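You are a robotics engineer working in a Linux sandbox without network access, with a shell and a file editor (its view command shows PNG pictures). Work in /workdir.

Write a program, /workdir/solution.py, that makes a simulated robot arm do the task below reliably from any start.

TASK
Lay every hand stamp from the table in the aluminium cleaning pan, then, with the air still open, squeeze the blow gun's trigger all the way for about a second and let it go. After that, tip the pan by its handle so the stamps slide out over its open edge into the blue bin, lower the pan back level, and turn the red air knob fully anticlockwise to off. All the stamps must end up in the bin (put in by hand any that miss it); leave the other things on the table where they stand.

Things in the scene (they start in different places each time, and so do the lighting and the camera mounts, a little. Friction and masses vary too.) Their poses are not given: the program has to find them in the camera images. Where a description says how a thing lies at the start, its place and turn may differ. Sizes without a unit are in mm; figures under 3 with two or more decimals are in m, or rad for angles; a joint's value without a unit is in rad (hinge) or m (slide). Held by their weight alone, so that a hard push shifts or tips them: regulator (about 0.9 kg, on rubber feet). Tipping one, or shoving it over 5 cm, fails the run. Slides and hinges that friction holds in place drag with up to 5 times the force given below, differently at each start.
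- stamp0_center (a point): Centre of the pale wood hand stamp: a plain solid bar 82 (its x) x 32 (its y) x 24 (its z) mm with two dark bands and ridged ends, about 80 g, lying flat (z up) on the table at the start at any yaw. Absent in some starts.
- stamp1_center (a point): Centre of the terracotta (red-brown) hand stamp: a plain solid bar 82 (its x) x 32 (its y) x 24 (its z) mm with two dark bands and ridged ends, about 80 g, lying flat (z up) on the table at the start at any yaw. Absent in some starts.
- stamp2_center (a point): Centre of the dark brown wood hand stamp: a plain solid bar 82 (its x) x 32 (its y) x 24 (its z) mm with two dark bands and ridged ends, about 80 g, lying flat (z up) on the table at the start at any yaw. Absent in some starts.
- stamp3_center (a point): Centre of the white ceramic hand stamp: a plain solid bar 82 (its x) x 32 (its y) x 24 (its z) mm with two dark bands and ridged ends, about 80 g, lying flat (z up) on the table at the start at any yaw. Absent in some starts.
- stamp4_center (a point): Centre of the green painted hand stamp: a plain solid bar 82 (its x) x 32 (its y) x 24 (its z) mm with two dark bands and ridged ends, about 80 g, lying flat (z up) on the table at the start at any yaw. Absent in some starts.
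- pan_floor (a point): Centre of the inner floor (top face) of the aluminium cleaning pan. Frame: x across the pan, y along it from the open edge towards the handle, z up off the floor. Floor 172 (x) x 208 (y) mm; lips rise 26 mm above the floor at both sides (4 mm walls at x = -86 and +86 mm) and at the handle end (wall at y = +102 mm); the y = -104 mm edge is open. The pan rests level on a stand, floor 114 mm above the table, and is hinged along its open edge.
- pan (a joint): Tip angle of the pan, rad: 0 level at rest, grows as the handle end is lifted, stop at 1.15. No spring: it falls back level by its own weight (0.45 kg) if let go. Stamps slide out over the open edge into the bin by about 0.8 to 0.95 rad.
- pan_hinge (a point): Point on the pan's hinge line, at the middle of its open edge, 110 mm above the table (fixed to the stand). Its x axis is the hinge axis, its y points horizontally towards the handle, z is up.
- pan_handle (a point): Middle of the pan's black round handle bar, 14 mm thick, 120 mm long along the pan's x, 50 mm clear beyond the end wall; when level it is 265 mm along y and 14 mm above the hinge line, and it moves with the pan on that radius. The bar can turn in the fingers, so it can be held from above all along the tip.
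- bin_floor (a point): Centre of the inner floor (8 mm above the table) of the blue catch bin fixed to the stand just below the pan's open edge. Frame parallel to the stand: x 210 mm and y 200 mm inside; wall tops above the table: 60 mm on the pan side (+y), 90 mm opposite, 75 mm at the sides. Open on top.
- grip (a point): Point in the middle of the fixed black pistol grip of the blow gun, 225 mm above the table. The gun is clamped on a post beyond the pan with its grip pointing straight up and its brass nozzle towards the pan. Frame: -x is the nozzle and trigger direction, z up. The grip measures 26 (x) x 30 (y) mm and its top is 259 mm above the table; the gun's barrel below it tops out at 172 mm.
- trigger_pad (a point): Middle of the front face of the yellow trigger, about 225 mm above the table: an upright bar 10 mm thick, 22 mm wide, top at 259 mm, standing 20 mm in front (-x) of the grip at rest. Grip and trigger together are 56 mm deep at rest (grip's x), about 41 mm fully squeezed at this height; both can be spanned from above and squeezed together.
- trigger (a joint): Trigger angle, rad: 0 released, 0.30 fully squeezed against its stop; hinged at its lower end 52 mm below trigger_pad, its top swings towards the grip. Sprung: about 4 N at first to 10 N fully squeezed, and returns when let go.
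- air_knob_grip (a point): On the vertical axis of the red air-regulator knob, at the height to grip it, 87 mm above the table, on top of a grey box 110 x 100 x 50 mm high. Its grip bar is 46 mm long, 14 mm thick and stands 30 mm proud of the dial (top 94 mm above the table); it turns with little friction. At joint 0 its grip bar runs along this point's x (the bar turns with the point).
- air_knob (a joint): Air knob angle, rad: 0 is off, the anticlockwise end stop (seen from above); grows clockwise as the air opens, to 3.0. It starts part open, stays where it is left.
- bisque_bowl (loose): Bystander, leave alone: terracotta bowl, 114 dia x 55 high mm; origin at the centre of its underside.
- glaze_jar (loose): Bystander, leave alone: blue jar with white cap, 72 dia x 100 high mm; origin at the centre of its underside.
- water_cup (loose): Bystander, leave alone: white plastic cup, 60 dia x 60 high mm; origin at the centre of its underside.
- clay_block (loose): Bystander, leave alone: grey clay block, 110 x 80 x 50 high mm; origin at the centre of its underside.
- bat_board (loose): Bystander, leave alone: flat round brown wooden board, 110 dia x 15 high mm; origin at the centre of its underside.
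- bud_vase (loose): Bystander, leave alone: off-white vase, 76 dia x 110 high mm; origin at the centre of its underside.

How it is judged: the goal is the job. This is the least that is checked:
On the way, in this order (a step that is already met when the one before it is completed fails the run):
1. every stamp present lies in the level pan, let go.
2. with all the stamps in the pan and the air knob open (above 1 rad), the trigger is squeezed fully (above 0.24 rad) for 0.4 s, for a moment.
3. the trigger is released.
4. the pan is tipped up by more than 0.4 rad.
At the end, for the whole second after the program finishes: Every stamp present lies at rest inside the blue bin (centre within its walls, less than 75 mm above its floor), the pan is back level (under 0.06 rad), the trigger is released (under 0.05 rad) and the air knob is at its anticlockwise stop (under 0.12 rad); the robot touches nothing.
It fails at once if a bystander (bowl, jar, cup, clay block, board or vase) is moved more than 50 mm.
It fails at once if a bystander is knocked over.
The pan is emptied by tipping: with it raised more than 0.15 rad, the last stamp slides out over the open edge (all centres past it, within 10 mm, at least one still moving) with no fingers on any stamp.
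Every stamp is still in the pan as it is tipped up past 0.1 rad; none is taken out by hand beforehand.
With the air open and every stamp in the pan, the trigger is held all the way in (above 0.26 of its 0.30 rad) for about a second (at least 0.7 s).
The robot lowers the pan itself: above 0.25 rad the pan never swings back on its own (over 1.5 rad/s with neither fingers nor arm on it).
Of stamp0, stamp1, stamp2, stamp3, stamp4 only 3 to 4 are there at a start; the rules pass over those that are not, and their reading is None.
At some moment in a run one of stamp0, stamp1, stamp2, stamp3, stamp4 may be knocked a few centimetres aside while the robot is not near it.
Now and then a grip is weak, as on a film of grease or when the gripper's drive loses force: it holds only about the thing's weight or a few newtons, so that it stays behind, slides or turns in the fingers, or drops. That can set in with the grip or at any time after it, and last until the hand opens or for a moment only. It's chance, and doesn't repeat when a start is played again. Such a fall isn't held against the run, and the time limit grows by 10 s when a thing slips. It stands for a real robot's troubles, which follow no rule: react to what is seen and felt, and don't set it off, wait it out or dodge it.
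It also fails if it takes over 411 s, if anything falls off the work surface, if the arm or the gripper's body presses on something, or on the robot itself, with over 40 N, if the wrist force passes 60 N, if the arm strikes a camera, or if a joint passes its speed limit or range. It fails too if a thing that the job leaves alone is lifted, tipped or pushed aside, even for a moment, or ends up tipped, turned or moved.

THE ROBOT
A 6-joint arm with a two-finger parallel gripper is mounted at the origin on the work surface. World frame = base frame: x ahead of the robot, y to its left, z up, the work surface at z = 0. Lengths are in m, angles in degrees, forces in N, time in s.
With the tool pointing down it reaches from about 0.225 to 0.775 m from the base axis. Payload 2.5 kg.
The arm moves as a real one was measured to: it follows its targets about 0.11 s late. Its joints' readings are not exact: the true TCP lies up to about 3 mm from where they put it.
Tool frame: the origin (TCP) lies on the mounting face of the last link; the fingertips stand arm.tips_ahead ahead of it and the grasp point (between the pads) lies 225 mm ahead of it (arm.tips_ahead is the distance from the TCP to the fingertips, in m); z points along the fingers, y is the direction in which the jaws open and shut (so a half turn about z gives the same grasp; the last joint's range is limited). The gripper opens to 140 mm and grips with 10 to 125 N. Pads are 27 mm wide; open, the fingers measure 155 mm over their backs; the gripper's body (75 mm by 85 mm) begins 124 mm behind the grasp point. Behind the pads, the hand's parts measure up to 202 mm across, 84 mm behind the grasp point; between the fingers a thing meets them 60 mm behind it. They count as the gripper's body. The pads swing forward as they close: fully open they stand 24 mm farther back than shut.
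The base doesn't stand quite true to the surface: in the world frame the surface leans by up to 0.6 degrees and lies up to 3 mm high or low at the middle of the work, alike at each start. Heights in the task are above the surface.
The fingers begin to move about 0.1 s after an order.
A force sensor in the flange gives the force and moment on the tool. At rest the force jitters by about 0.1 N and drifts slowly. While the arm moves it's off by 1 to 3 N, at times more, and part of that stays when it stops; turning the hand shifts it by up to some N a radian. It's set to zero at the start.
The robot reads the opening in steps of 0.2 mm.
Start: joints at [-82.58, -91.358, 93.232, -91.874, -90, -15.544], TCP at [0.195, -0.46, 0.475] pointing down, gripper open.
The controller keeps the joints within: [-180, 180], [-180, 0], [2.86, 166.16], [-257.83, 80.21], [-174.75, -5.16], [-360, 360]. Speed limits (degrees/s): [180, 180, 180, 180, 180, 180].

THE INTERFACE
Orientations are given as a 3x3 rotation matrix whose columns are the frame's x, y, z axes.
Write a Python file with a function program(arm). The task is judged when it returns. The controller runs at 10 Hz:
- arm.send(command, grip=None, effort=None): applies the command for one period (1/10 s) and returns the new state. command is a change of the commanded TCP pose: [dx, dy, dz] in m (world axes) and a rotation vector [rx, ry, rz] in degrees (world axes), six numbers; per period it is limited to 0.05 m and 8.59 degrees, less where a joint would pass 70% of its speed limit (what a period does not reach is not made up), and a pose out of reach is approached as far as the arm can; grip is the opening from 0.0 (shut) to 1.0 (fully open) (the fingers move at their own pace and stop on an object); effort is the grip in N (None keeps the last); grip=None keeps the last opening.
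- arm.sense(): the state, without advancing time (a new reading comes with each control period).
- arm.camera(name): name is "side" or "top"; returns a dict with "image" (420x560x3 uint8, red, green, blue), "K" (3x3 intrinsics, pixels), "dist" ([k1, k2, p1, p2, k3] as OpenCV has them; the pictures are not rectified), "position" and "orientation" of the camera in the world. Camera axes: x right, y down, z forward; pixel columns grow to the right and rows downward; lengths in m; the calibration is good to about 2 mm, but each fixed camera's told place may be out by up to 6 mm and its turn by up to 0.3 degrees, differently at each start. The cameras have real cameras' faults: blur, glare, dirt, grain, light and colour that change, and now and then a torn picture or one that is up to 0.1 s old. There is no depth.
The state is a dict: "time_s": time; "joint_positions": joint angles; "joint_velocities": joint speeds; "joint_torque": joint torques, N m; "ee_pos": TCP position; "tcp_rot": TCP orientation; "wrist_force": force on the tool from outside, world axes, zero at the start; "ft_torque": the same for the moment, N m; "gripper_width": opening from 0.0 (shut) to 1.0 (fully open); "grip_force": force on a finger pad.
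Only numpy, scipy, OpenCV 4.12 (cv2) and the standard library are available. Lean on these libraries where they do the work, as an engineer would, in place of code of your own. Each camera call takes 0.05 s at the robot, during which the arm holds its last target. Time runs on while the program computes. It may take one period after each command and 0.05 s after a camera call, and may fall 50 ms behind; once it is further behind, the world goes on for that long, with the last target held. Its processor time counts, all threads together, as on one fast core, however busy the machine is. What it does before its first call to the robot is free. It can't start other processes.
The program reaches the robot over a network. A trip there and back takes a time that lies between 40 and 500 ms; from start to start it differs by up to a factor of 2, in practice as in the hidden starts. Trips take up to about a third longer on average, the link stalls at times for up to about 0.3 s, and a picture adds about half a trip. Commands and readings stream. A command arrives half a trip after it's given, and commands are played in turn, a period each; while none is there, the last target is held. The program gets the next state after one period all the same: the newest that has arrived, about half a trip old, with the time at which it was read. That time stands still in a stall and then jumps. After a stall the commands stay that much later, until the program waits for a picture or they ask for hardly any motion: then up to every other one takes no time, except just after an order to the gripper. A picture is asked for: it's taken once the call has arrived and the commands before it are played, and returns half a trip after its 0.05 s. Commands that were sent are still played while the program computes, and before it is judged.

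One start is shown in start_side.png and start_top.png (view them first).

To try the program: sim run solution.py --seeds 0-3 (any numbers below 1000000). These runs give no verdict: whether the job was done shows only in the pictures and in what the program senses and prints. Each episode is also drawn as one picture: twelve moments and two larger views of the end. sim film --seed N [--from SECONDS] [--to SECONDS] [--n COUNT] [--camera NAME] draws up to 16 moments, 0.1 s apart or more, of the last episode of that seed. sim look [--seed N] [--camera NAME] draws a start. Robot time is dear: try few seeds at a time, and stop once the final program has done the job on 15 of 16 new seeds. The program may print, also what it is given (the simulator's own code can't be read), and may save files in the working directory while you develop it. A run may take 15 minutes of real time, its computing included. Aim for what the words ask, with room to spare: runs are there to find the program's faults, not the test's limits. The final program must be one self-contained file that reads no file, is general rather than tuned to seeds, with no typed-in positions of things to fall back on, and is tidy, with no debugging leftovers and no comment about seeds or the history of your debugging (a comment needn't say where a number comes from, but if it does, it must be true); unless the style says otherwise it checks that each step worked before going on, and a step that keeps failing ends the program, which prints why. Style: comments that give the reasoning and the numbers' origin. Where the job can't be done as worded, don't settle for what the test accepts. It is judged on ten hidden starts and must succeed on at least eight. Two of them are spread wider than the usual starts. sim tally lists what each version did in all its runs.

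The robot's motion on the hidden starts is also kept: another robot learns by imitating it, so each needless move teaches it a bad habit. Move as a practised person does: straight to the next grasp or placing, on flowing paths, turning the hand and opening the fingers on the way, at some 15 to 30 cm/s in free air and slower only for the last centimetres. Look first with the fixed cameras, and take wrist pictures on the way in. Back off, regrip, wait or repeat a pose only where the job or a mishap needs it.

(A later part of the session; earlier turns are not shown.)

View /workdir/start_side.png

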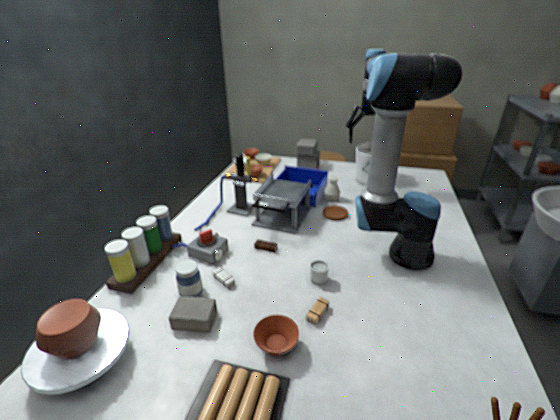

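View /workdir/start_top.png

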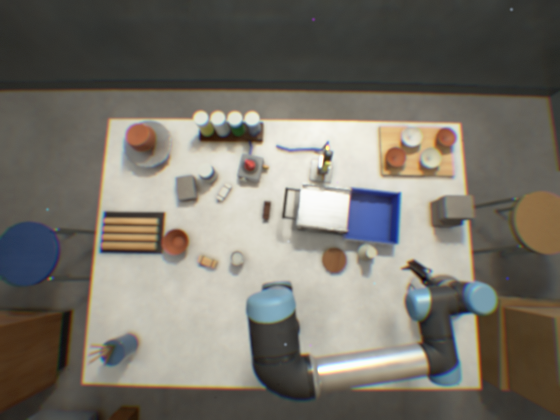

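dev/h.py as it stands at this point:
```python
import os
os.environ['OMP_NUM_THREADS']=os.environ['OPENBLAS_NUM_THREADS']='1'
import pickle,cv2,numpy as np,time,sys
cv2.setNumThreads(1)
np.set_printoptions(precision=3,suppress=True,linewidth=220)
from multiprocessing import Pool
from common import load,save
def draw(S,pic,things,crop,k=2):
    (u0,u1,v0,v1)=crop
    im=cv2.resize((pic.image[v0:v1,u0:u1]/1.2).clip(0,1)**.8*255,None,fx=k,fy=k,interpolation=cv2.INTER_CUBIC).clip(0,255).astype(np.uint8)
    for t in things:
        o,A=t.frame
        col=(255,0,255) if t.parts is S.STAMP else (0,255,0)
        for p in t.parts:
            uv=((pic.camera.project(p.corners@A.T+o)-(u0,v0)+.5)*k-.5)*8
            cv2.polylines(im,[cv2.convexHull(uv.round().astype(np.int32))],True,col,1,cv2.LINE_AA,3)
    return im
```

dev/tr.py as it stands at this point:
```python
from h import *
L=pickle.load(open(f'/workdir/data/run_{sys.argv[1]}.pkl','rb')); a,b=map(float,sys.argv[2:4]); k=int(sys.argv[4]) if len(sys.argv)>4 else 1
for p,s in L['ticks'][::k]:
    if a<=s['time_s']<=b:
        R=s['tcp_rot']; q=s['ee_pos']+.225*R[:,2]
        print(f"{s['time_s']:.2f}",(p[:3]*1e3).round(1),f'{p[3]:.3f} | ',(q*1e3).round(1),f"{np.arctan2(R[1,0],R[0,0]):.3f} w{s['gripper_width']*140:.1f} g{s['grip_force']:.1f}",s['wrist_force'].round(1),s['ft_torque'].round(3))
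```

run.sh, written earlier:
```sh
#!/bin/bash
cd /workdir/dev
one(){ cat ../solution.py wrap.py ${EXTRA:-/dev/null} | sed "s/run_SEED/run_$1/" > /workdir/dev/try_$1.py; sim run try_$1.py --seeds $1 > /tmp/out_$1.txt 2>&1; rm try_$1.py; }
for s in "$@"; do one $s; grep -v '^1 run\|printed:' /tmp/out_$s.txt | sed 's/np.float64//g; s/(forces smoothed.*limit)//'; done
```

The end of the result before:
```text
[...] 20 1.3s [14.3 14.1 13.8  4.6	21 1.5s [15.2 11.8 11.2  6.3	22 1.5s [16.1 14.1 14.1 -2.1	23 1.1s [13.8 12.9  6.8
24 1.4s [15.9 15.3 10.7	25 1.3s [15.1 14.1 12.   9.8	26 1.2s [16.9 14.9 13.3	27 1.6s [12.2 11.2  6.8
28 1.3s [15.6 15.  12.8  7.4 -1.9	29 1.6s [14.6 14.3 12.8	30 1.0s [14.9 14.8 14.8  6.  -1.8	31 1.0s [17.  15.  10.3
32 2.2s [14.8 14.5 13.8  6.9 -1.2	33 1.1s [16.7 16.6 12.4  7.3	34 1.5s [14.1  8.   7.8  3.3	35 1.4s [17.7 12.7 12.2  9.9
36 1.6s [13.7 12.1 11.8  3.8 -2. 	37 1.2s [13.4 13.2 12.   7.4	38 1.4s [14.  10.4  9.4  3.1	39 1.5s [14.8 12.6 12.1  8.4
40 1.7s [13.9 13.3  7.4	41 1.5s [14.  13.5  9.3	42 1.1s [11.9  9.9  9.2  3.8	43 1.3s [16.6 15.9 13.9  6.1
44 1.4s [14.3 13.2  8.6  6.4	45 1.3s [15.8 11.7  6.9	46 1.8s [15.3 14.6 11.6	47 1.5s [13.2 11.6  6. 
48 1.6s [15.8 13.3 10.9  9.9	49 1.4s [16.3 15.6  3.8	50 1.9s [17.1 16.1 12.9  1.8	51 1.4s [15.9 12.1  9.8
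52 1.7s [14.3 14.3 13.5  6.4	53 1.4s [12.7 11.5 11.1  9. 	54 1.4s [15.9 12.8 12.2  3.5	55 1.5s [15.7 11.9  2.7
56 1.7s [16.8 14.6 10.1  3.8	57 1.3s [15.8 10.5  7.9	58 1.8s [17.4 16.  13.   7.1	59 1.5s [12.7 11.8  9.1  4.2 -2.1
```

```bash
cd /workdir/dev; time ./run.sh 100 101 102 103
```

```text
seed 100: ran (52.35 s, 3.42 s of it while the program computed)
  peaks : {'wrist_N': 26.31, 'joint_speed': 0.39}
      2.7-  2.7 read_knob 1.89
      0.0-  3.2 __init__ ([([636.6, 284.1, 166.6], 17.5), ([423.2, 206.7, 46.3], 14.5), ([538.8, 158.3, 145.3], 8.1)], 8)
      6.8-  6.8 sight_fingers (1, [-3.0, -2.4, 2.2], [[0.9, -2.6]])
      6.8- 10.5 carry (True, ('S', 0, 0, 16, 0.0, [-36.0, 146.0]), 'F', 3.6)
     10.8- 10.9 follow_stamp ('moved', 'top', [33.6, 8.4, -0.2], 11.2)
     13.4- 13.4 sight_fingers (2, [-3.2, -1.4, 1.8], [[0.4, -2.0]])
     13.4- 17.2 carry (True, ('S', 0, 0, 16, 0.0, [36.0, 146.0]), 'F', 5.3)
     20.4- 20.4 sight_fingers (2, [-3.2, -1.4, 1.8], [[0.4, -2.0]])
     20.4- 25.1 carry (True, ('E', 0, 0, 16, 0.0, [-36.0, 34.0]), 'F', 6.7)
     27.4- 28.9 take_stock (True, 'count', 3, 'laid', [([33.1, 147.3], 7.1), ([-35.6, 144.7], -9.0), ([-36.0, 34.0], -9.0)], 'loose', [])
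     29.6- 30.5 grip_fixed ('lag', 4, 'w', 40.1, 'shift', [-1.1, -0.1], 'F', 18.1)
     28.9- 31.6 squeeze_trigger (True, 'held', 1.3, 'wmin', 40.1, 'F', 18.1)
     34.1- 34.9 grip_fixed ('lag', 4, 'w', 13.2, 'shift', [0.0, 0.5], 'F', 6.9)
     31.6- 40.7 tip_pan (True, 'F', 29.2)
     43.4- 43.4 sight_fingers (3, [-3.2, -1.3, 1.8], [[-0.0, -0.2]])
     42.5- 44.0 check_bin (True, 'count', 3, 'bin', [13.8, 13.6], 'loose', [])
     44.9- 45.5 grip_fixed ('lag', 4, 'w', 14.4, 'shift', [0.0, 0.0], 'F', 6.6)
     45.5- 49.9 turn_to_stop (True, 'past', (0.084), 'Tz', -0.12, (-0.21), 'F', 10.3)
seed 100 drawn, picture: /workdir/dev/pics/film_72_100.png
seed 101: ran (60.73 s, 3.03 s of it while the program computed)
  peaks : {'wrist_N': 26.77, 'joint_speed': 0.49}
      2.5-  2.6 read_knob 1.39
      0.0-  3.0 __init__ ([([517.9, 69.0, 27.9], 17.5), ([422.7, 192.5, 140.7], 16.8), ([357.2, 386.2, 49.8], 14.8), ([462.0, 441.9, 94.6], 13.6)], 8)
      6.7-  6.7 sight_fingers (1, [-1.6, 1.2, -3.9], [[0.5, -0.8]])
      6.7- 10.4 carry (True, ('S', 0, 0, 16, 0.0, [-36.0, 146.0]), 'F', 3.7)
     13.4- 13.4 sight_fingers (2, [-1.4, 1.4, -4.0], [[-0.1, -0.4]])
     13.4- 17.1 carry (True, ('S', 10, 0, 16, 0.0, [36.0, 146.0]), 'F', 6.7)
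     20.9- 20.9 sight_fingers (3, [-1.5, 0.8, -4.3], [[0.4, 0.4]])
     20.9- 25.7 carry (True, ('S', 0, 0, 16, 0.0, [-36.0, 48.0]), 'F', 3.8)
     29.7- 29.7 sight_fingers (4, [-1.3, 0.5, -4.4], [[-0.3, 0.2]])
     29.7- 34.5 carry (True, ('E', 0, 0, 16, 0.0, [36.0, 34.0]), 'F', 6.1)
     36.6- 38.1 take_stock (np.True_, 'count', np.int64(4), 'laid', [([-36.9, 143.7], 8.3), ([35.6, 148.0], 4.5), ([-36.1, 48.0], -9.0), ([36.0, 34.0], -9.0)], 'loose', [])
     38.8- 39.7 grip_fixed ('lag', 4, 'w', 39.9, 'shift', [-1.1, 0.0], 'F', 19.1)
     38.1- 40.9 squeeze_trigger (True, 'held', 1.3, 'wmin', 39.9, 'F', 19.1)
     43.7- 44.5 grip_fixed ('lag', 4, 'w', 13.2, 'shift', [-0.1, 1.9], 'F', 15.1)
     40.9- 50.3 tip_pan (True, 'F', 26.5)
     53.3- 53.3 sight_fingers (5, [-1.5, 1.1, -3.6], [[-1.1, 2.1]])
     52.3- 53.8 check_bin (True, 'count', np.int64(4), 'bin', [5.6, 0.9], 'loose', [])
     54.7- 55.3 grip_fixed ('lag', 4, 'w', 13.4, 'shift', [0.0, 0.0], 'F', 1.8)
     55.3- 58.2 turn_to_stop (True, 'past', (0.014), 'Tz', -0.25, (-0.43), 'F', 9.2)
seed 101 drawn, picture: /workdir/dev/pics/film_73_101.png
seed 102: ran (58.58 s, 3.35 s of it while the program computed)
  peaks : {'wrist_N': 30.71, 'joint_speed': 0.43}
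      3.1-  3.1 read_knob 1.29
      0.0-  3.5 __init__ ([([419.0, 60.3, 153.7], 14.6), ([520.6, 420.6, 31.6], 10.6), ([402.1, 285.6, 36.7], 2.2)], 8)
      6.9-  6.9 sight_fingers (1, [-1.8, 6.5, -5.7], [[1.4, -3.3]])
      6.9- 10.6 carry (True, ('S', 0, 0, 16, 0.0, [-36.0, 146.0]), 'F', 3.4)
     11.2- 11.3 follow_stamp ('LOST', 'top')
    a stamp is not where it was: looking for it
     12.9- 14.7 take_stock (True, 'count', 3, 'laid', [([-39.5, 149.0], 7.8)], 'loose', [([515.7, 424.6, 32.1], 0.0, 11.3), ([428.0, 318.8, 36.3], 0.0, 9.2)])
     18.0- 18.0 sight_fingers (2, [-1.9, 5.2, -5.9], [[0.1, 1.1]])
     18.0- 22.2 carry (True, ('S', 0, 0, 16, 0.0, [36.0, 146.0]), 'F', 3.6)
     26.3- 26.3 sight_fingers (2, [-1.9, 5.2, -5.9], [[0.1, 1.1]])
     26.3- 31.2 carry (True, ('S', 0, 0, 16, 0.0, [-36.0, 48.0]), 'F', 3.1)
     32.8- 34.7 take_stock (True, 'count', 3, 'laid', [([-39.6, 149.0], 7.8), ([36.0, 146.0], -9.0), ([-36.0, 48.0], -9.0)], 'loose', [])
     35.4- 36.2 grip_fixed ('lag', 5, 'w', 40.5, 'shift', [0.0, 0.0], 'F', 9.9)
     34.7- 37.3 squeeze_trigger (True, 'held', 1.0, 'wmin', 40.5, 'F', 9.9)
     40.0- 41.0 grip_fixed ('lag', 6, 'w', 13.2, 'shift', [-0.1, -1.3], 'F', 12.0)
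     37.3- 46.8 tip_pan (True, 'F', 29.4)
     50.2- 50.2 sight_fingers (3, [-2.1, 4.6, -5.9], [[0.3, 1.7]])
     48.8- 50.7 check_bin (True, 'count', 3, 'bin', [6.3, 1.2], 'loose', [])
     51.6- 52.3 grip_fixed ('lag', 5, 'w', 14.6, 'shift', [0.0, 0.0], 'F', 4.7)
     52.3- 55.9 turn_to_stop (True, 'past', (0.07), 'Tz', -0.13, (-0.21), 'F', 6.6)
seed 102 drawn, picture: /workdir/dev/pics/film_74_102.png
seed 103: ran (51.18 s, 2.37 s of it while the program computed)
  peaks : {'wrist_N': 27.69, 'joint_speed': 0.46}
      2.6-  2.7 read_knob 1.89
      0.0-  3.0 __init__ ([([495.9, 243.4, 152.6], 10.6), ([407.8, 151.1, 114.1], 10.5), ([401.2, 297.2, 23.1], 8.6)], 8)
      6.4-  6.4 sight_fingers (1, [0.8, -0.1, 1.6], [[-0.0, 0.9]])
      6.4- 10.0 carry (True, ('S', 0, 0, 16, 0.0, [-36.0, 146.0]), 'F', 3.4)
     13.0- 13.0 sight_fingers (2, [0.4, -0.9, 1.4], [[0.5, 0.6]])
     13.0- 16.8 carry (True, ('S', 0, 0, 16, 0.0, [36.0, 146.0]), 'F', 4.1)
     20.2- 20.2 sight_fingers (2, [0.4, -0.9, 1.4], [[0.5, 0.6]])
     20.2- 24.5 carry (True, ('S', 0, 0, 16, 0.0, [-36.0, 48.0]), 'F', 5.7)
     26.1- 27.6 take_stock (True, 'count', 3, 'laid', [([34.3, 154.3], 7.4), ([-34.9, 149.1], 3.5), ([-36.0, 48.0], -9.0)], 'loose', [])
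     28.3- 29.2 grip_fixed ('lag', 4, 'w', 39.7, 'shift', [-1.4, -0.2], 'F', 20.1)
     27.6- 30.3 squeeze_trigger (True, 'held', 1.21, 'wmin', 39.7, 'F', 20.1)
     32.9- 33.7 grip_fixed ('lag', 4, 'w', 13.2, 'shift', [0.2, -2.2], 'F', 16.8)
     30.3- 39.5 tip_pan (True, 'F', 28.4)
     42.6- 42.6 sight_fingers (3, [0.2, -1.9, 0.9], [[0.9, 0.7]])
     41.6- 42.7 check_bin (True, 'count', 3, 'bin', [12.3, 12.2, 7.1], 'loose', [])
     43.6- 44.2 grip_fixed ('lag', 4, 'w', 14.4, 'shift', [0.0, 0.0], 'F', 6.5)
     44.2- 48.6 turn_to_stop (True, 'past', (0.084), 'Tz', -0.02, (-0.02), 'F', 10.4)
seed 103 drawn, picture: /workdir/dev/pics/film_75_103.png

real	9m25.014s
user	0m0.326s
sys	0m0.164s
```

```bash
cd /workdir/dev; cat > ends.py <<'E'
from h import *
import glob
ims=[]
for s in sys.argv[1:]:
    f=max(glob.glob(f'pics/film_*_{s}.png'),key=os.path.getmtime); im=cv2.imread(f)[675:]
    a=cv2.resize(im[115:355,100:520],None,fx=1.5,fy=1.5,interpolation=cv2.INTER_CUBIC); b=im[90:450,600:1100][:, 100:500]
    im=np.hstack([a,b]); im=(im*1.35).clip(0,255).astype(np.uint8); cv2.putText(im,s,(5,25),0,.9,(0,0,255),2); ims.append(im)
ims+=[ims[0]*0]*(len(ims)%2)
cv2.imwrite('/tmp/e.png',np.vstack([np.hstack(ims[i:i+2]) for i in range(0,len(ims),2)]))
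E
python3 ends.py 100 101 102 103; python3 tr.py 103 43.6 49.5 2; python3 tr.py 100 48 50.6; python3 tr.py 103 28.2 30.6
```

View /tmp/e.png

```text
43.71 [649.7 158.5  89. ] 1.452 |  [649.  158.3 104.1] 1.452 w46.0 g0.0 [-4.1  2.2  0.9] [0.074 0.185 0.115]
43.77 [649.7 158.5  89. ] 1.452 |  [649.  158.3 100. ] 1.453 w46.0 g0.0 [-3.5  2.1 -0.3] [0.061 0.168 0.114]
44.11 [649.7 158.5  89. ] 1.452 |  [649.1 158.2  94. ] 1.452 w14.4 g9.3 [-5.7  1.7  2.6] [-0.191  0.678 -0.023]
44.31 [649.7 158.5  89. ] 1.465 |  [649.1 158.2  94. ] 1.452 w14.4 g9.4 [-5.5  1.9  2.7] [-0.169  0.662 -0.012]
44.50 [649.7 158.5  89. ] 1.559 |  [649.1 158.2  94. ] 1.452 w14.4 g9.4 [-5.1  1.5  2.7] [-0.143  0.655 -0.002]
44.71 [649.7 158.5  89. ] 1.744 |  [649.  158.2  94. ] 1.479 w14.4 g9.5 [-6.8  1.8  3.5] [-0.142  0.955 -0.009]
44.91 [649.7 158.5  89. ] 1.950 |  [648.8 158.2  93.9] 1.589 w14.4 g9.6 [-8.3  1.6  5. ] [-0.191  1.646 -0.007]
45.11 [649.7 158.5  89. ] 2.157 |  [648.8 158.2  94. ] 1.776 w14.4 g9.4 [-8.2  2.4  4.1] [-0.169  1.54  -0.017]
45.31 [649.7 158.5  89. ] 2.363 |  [648.9 158.2  94. ] 1.982 w14.2 g9.4 [-8.5 -0.4  4.1] [-0.374  1.528 -0.013]
45.49 [649.7 158.5  89. ] 2.570 |  [648.9 158.1  93.9] 2.171 w14.2 g9.5 [-9.3 -1.2  4.5] [-0.501  1.437 -0.004]
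45.71 [649.7 158.5  89. ] 2.776 |  [648.9 158.   93.9] 2.394 w14.2 g9.5 [-7.8 -2.4  3.5] [-0.716  1.272  0.014]
45.91 [649.7 158.5  89. ] 2.982 |  [649.  157.9  93.9] 2.601 w14.2 g9.5 [-5.8 -3.4  1.8] [-0.879  1.046 -0.011]
46.11 [649.7 158.5  89. ] 3.167 |  [649.1 157.9  94. ] 2.807 w14.2 g9.5 [-6.3 -3.3  2. ] [-0.986  0.788 -0.013]
46.31 [649.7 158.5  89. ] 3.262 |  [649.1 157.8  94. ] 3.013 w14.2 g9.5 [-5.4 -4.2  1.9] [-0.979  0.521 -0.018]
46.51 [649.7 158.5  89. ] 3.281 |  [649.2 157.8  94. ] -3.102 w14.2 g9.5 [-3.7 -4.9  1.9] [-1.05   0.336 -0.016]
46.71 [649.7 158.5  89. ] 3.295 |  [649.2 157.8  94. ] -3.022 w14.0 g9.5 [-3.8 -4.8  1.4] [-1.034  0.254 -0.019]
46.91 [649.7 158.5  89. ] 3.309 |  [649.2 157.8  94. ] -3.001 w14.0 g9.5 [-3.4 -4.8  1.7] [-1.05   0.228 -0.027]
47.11 [649.7 158.5  89. ] 3.323 |  [649.2 157.8  94. ] -2.986 w14.0 g9.5 [-3.5 -4.5  1.7] [-1.047  0.202 -0.038]
47.31 [649.7 158.5  89. ] 3.337 |  [649.2 157.8  94. ] -2.972 w14.0 g9.5 [-2.9 -4.7  1.4] [-1.061  0.17  -0.037]
47.51 [649.7 158.5  89. ] 3.351 |  [649.2 157.8  94. ] -2.958 w14.0 g9.5 [-3.  -4.7  1.6] [-1.023  0.173 -0.026]
47.71 [649.7 158.5  89. ] 3.365 |  [649.3 157.8  94. ] -2.944 w14.0 g9.5 [-3.1 -4.3  1.9] [-1.017  0.16  -0.03 ]
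47.91 [649.7 158.5  89. ] 3.379 |  [649.3 157.8  94. ] -2.930 w14.0 g9.5 [-2.6 -4.1  2.2] [-1.016  0.14  -0.035]
48.11 [649.7 158.5  89. ] 3.393 |  [649.3 157.8  94. ] -2.916 w14.0 g9.5 [-2.5 -4.4  1.6] [-1.013  0.12  -0.027]
48.31 [649.7 158.5  89. ] 3.407 |  [649.3 157.8  94. ] -2.902 w14.0 g9.5 [-2.9 -4.4  1.4] [-1.027  0.101 -0.036]
48.50 [649.7 158.5  89. ] 3.421 |  [649.3 157.8  94. ] -2.889 w14.0 g9.5 [-2.8 -4.9  1.1] [-1.032  0.097 -0.004]
48.70 [649.7 158.5  89. ] 3.428 |  [649.3 157.8  94. ] -2.875 w14.0 g9.5 [-3.7 -4.2  2.3] [-1.005  0.115 -0.008]
48.91 [649.7 158.5  89. ] 3.428 |  [649.3 158.   94. ] -2.860 w14.0 g11.2 [-3.1 -3.8  1.9] [-0.61   0.154 -0.078]
49.11 [649.7 158.5 100.4] 3.428 |  [649.1 158.3  93.7] -2.855 w44.1 g0.0 [-3.7 -2.  -0.1] [-0.091  0.149  0.113]
49.30 [649.7 158.5 133.3] 3.428 |  [649.  158.3  94.7] -2.855 w46.0 g0.0 [-3.5 -1.4 -0.9] [-0.076  0.143  0.119]
48.05 [659.5 157.7  89. ] 2.980 |  [658.7 157.1  94. ] 2.958 w14.4 g9.5 [-6.9  2.   3.9] [-0.735  1.104 -0.103]
48.15 [659.5 157.7  89. ] 2.987 |  [658.7 157.1  94. ] 2.966 w14.4 g9.5 [-7.   1.9  3.8] [-0.743  1.097 -0.121]
48.25 [659.5 157.7  89. ] 2.994 |  [658.7 157.1  94. ] 2.973 w14.4 g9.5 [-6.8  2.5  4.3] [-0.768  1.102 -0.111]
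48.35 [659.5 157.7  89. ] 3.001 |  [658.7 157.1  94. ] 2.980 w14.4 g9.6 [-5.7  1.8  4.3] [-0.826  0.991 -0.108]
48.45 [659.5 157.7  89. ] 3.008 |  [658.7 157.   94. ] 2.987 w14.4 g9.5 [-5.9  1.3  4.3] [-0.812  1.058 -0.116]
48.55 [659.5 157.7  89. ] 3.015 |  [658.7 157.   94. ] 2.994 w14.4 g9.5 [-6.1  1.3  4.4] [-0.805  1.078 -0.117]
48.65 [659.5 157.7  89. ] 3.022 |  [658.7 157.   94. ] 3.001 w14.4 g9.5 [-6.5  1.3  4.3] [-0.838  1.074 -0.119]
48.75 [659.5 157.7  89. ] 3.029 |  [658.7 157.   94. ] 3.008 w14.4 g9.5 [-6.8  0.7  3.8] [-0.842  1.091 -0.127]
48.85 [659.5 157.7  89. ] 3.036 |  [658.7 157.   94. ] 3.015 w14.4 g9.5 [-6.6  1.4  4.1] [-0.851  1.096 -0.109]
48.94 [659.5 157.7  89. ] 3.043 |  [658.7 157.   94. ] 3.021 w14.4 g9.5 [-6.2  0.6  4. ] [-0.867  1.095 -0.128]
49.05 [659.5 157.7  89. ] 3.050 |  [658.7 157.   94. ] 3.029 w14.4 g9.5 [-6.3  1.2  3.8] [-0.9    1.119 -0.108]
49.15 [659.5 157.7  89. ] 3.057 |  [658.7 157.   94. ] 3.036 w14.4 g9.5 [-6.3  1.   4.1] [-0.892  1.098 -0.123]
49.25 [659.5 157.7  89. ] 3.064 |  [658.7 157.   94. ] 3.043 w14.4 g9.5 [-6.3  1.   3.9] [-0.897  1.121 -0.111]
49.35 [659.5 157.7  89. ] 3.071 |  [658.7 157.   94. ] 3.050 w14.4 g9.5 [-6.1  0.7  4.2] [-0.912  1.137 -0.123]
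49.45 [659.5 157.7  89. ] 3.078 |  [658.7 157.   94. ] 3.057 w14.4 g9.5 [-6.6  1.1  4.3] [-0.943  1.118 -0.1  ]
49.55 [659.5 157.7  89. ] 3.085 |  [658.7 157.   94. ] 3.064 w14.4 g9.5 [-6.9  1.5  4.7] [-0.927  1.143 -0.114]
49.65 [659.5 157.7  89. ] 3.092 |  [658.8 157.   94. ] 3.071 w14.2 g10.2 [-5.7  1.5  3.6] [-0.749  0.796 -0.14 ]
49.74 [659.5 157.7  89. ] 3.099 |  [658.8 157.1  94. ] 3.077 w14.2 g11.1 [-5.1  2.7  3.3] [-0.536  0.576 -0.178]
49.85 [659.5 157.7  89. ] 3.106 |  [658.9 157.2  94. ] 3.085 w14.2 g11.7 [-4.4  2.7  2.9] [-0.334  0.36  -0.21 ]
49.95 [659.5 157.7  89. ] 3.106 |  [658.9 157.3  94. ] 3.092 w14.2 g12.0 [-4.3  3.2  2.6] [-0.183  0.236 -0.201]
50.05 [659.5 157.7  89. ] 3.106 |  [658.9 157.3  94. ] 3.099 w14.2 g12.1 [-4.2  2.6  2.6] [-0.096  0.184 -0.227]
50.15 [659.5 157.7  89. ] 3.106 |  [658.9 157.3  94. ] 3.104 w14.2 g12.1 [-3.9  3.   2.7] [-0.059  0.169 -0.19 ]
50.25 [659.5 157.7  91.9] 3.106 |  [658.8 157.4  93.8] 3.106 w36.6 g0.0 [-3.8  3.4 -0.1] [0.035 0.061 0.045]
50.35 [659.5 157.7 100.4] 3.106 |  [658.8 157.4  93.8] 3.106 w46.0 g0.0 [-4.   3.5 -0.1] [0.016 0.06  0.04 ]
50.44 [659.5 157.7 114.7] 3.106 |  [658.7 157.4  94.2] 3.106 w46.0 g0.0 [-3.6  3.4 -0.2] [0.021 0.075 0.022]
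50.55 [659.5 157.7 133.3] 3.106 |  [658.6 157.4  97.6] 3.106 w46.0 g0.0 [-2.8  3.5 -1.4] [0.003 0.063 0.048]
28.20 [ 658.1 -178.9  241.5] -1.412 |  [ 656.2 -179.8  271.3] -1.412 w95.9 g0.0 [ 0.2 -1.  -0.4] [-0.045  0.03   0.015]
28.30 [ 658.1 -178.9  238. ] -1.412 |  [ 656.2 -179.7  260.8] -1.412 w95.9 g0.0 [ 0.1 -1.3 -1.7] [-0.031  0.027  0.034]
28.40 [ 658.1 -178.9  238. ] -1.412 |  [ 656.3 -179.7  253.1] -1.412 w95.9 g0.0 [-0.2 -0.4 -0.3] [-0.009  0.045 -0.023]
28.50 [ 658.1 -178.9  238. ] -1.412 |  [ 656.3 -179.6  246.6] -1.412 w95.9 g0.0 [ 0.6 -0.2 -0.3] [-0.02   0.034  0.014]
28.60 [ 658.1 -178.9  238. ] -1.412 |  [ 656.3 -179.6  242.8] -1.412 w95.9 g0.0 [ 0.  -1.3 -0.6] [-0.042  0.035  0.018]
28.70 [ 658.1 -178.9  238. ] -1.412 |  [ 656.3 -179.6  241.9] -1.412 w77.7 g0.0 [-0.  -0.8 -0.3] [-0.062  0.026  0.024]
28.79 [ 658.1 -178.9  238. ] -1.412 |  [ 655.8 -180.   242.2] -1.412 w55.2 g4.6 [-8.3 -1.6  9.7] [-0.328  2.994 -0.045]
28.89 [ 658.1 -178.9  238. ] -1.412 |  [ 655.  -180.2  242.7] -1.412 w39.7 g24.8 [-14.6  -1.   13.5] [-0.34   5.97  -0.315]
29.00 [ 658.1 -178.9  238. ] -1.412 |  [ 655.  -180.2  242.7] -1.412 w39.7 g25.0 [-14.5  -1.   13.9] [-0.339  5.9   -0.303]
29.10 [ 657.4 -179.1  238. ] -1.412 |  [ 655.  -180.2  242.7] -1.412 w39.7 g25.0 [-14.5  -0.8  13.5] [-0.35  5.9  -0.29]
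29.20 [ 656.7 -179.2  238. ] -1.412 |  [ 655.  -180.2  242.7] -1.412 w39.7 g25.0 [-14.2  -0.9  14. ] [-0.346  5.893 -0.312]
29.30 [ 656.7 -179.2  238. ] -1.412 |  [ 654.9 -180.3  242.7] -1.412 w39.7 g25.4 [-13.1  -0.9  13.1] [-0.369  5.547 -0.327]
29.40 [ 656.7 -179.2  238. ] -1.412 |  [ 654.8 -180.3  242.7] -1.412 w39.7 g27.2 [-8.1 -1.5 11.5] [-0.491  4.012 -0.337]
29.50 [ 656.7 -179.2  238. ] -1.412 |  [ 654.6 -180.3  242.7] -1.412 w39.7 g29.3 [-3.7 -1.2 10.7] [-0.568  2.602 -0.356]
29.59 [ 656.7 -179.2  238. ] -1.412 |  [ 654.6 -180.3  242.7] -1.412 w39.7 g29.7 [-2.5 -1.1  9.8] [-0.578  2.384 -0.355]
29.70 [ 656.7 -179.2  238. ] -1.412 |  [ 654.6 -180.3  242.7] -1.412 w39.7 g29.8 [-2.7 -1.  10.1] [-0.559  2.353 -0.372]
29.80 [ 656.7 -179.2  238. ] -1.412 |  [ 654.6 -180.3  242.7] -1.412 w39.7 g29.8 [-3.  -0.9 10.3] [-0.583  2.358 -0.353]
29.90 [ 656.7 -179.2  238. ] -1.412 |  [ 654.6 -180.3  242.7] -1.412 w39.7 g29.8 [-2.9 -1.2 10.3] [-0.57   2.35  -0.397]
30.00 [ 656.7 -179.2  238. ] -1.412 |  [ 654.6 -180.3  242.7] -1.412 w39.7 g29.8 [-2.7 -0.8 10.4] [-0.569  2.352 -0.358]
30.10 [ 656.7 -179.2  238. ] -1.412 |  [ 654.6 -180.3  242.7] -1.412 w39.7 g29.8 [-2.8 -1.1 10.4] [-0.549  2.348 -0.379]
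30.20 [ 656.7 -179.2  238. ] -1.412 |  [ 654.4 -180.2  242.4] -1.412 w57.9 g3.1 [-5.5 -0.9 -2.1] [-0.401  1.942 -0.041]
30.29 [ 656.7 -179.2  238. ] -1.412 |  [ 654.7 -179.9  241.6] -1.412 w80.7 g0.0 [-0.2 -0.8 -0.2] [-0.022 -0.025  0.012]
30.40 [ 656.7 -179.2  241.6] -1.412 |  [ 654.9 -179.9  241.8] -1.412 w95.9 g0.0 [-0.6 -0.8 -0.3] [-0.034  0.032  0.006]
30.50 [ 656.7 -179.2  252. ] -1.412 |  [ 654.9 -179.9  241.8] -1.412 w95.9 g0.0 [-0.3 -0.7 -0. ] [-0.043  0.034  0.015]
30.59 [ 656.7 -179.2  269.5] -1.412 |  [ 654.9 -179.8  242. ] -1.412 w95.9 g0.0 [-0.6 -0.5 -0.5] [-0.023  0.017 -0.013]
```

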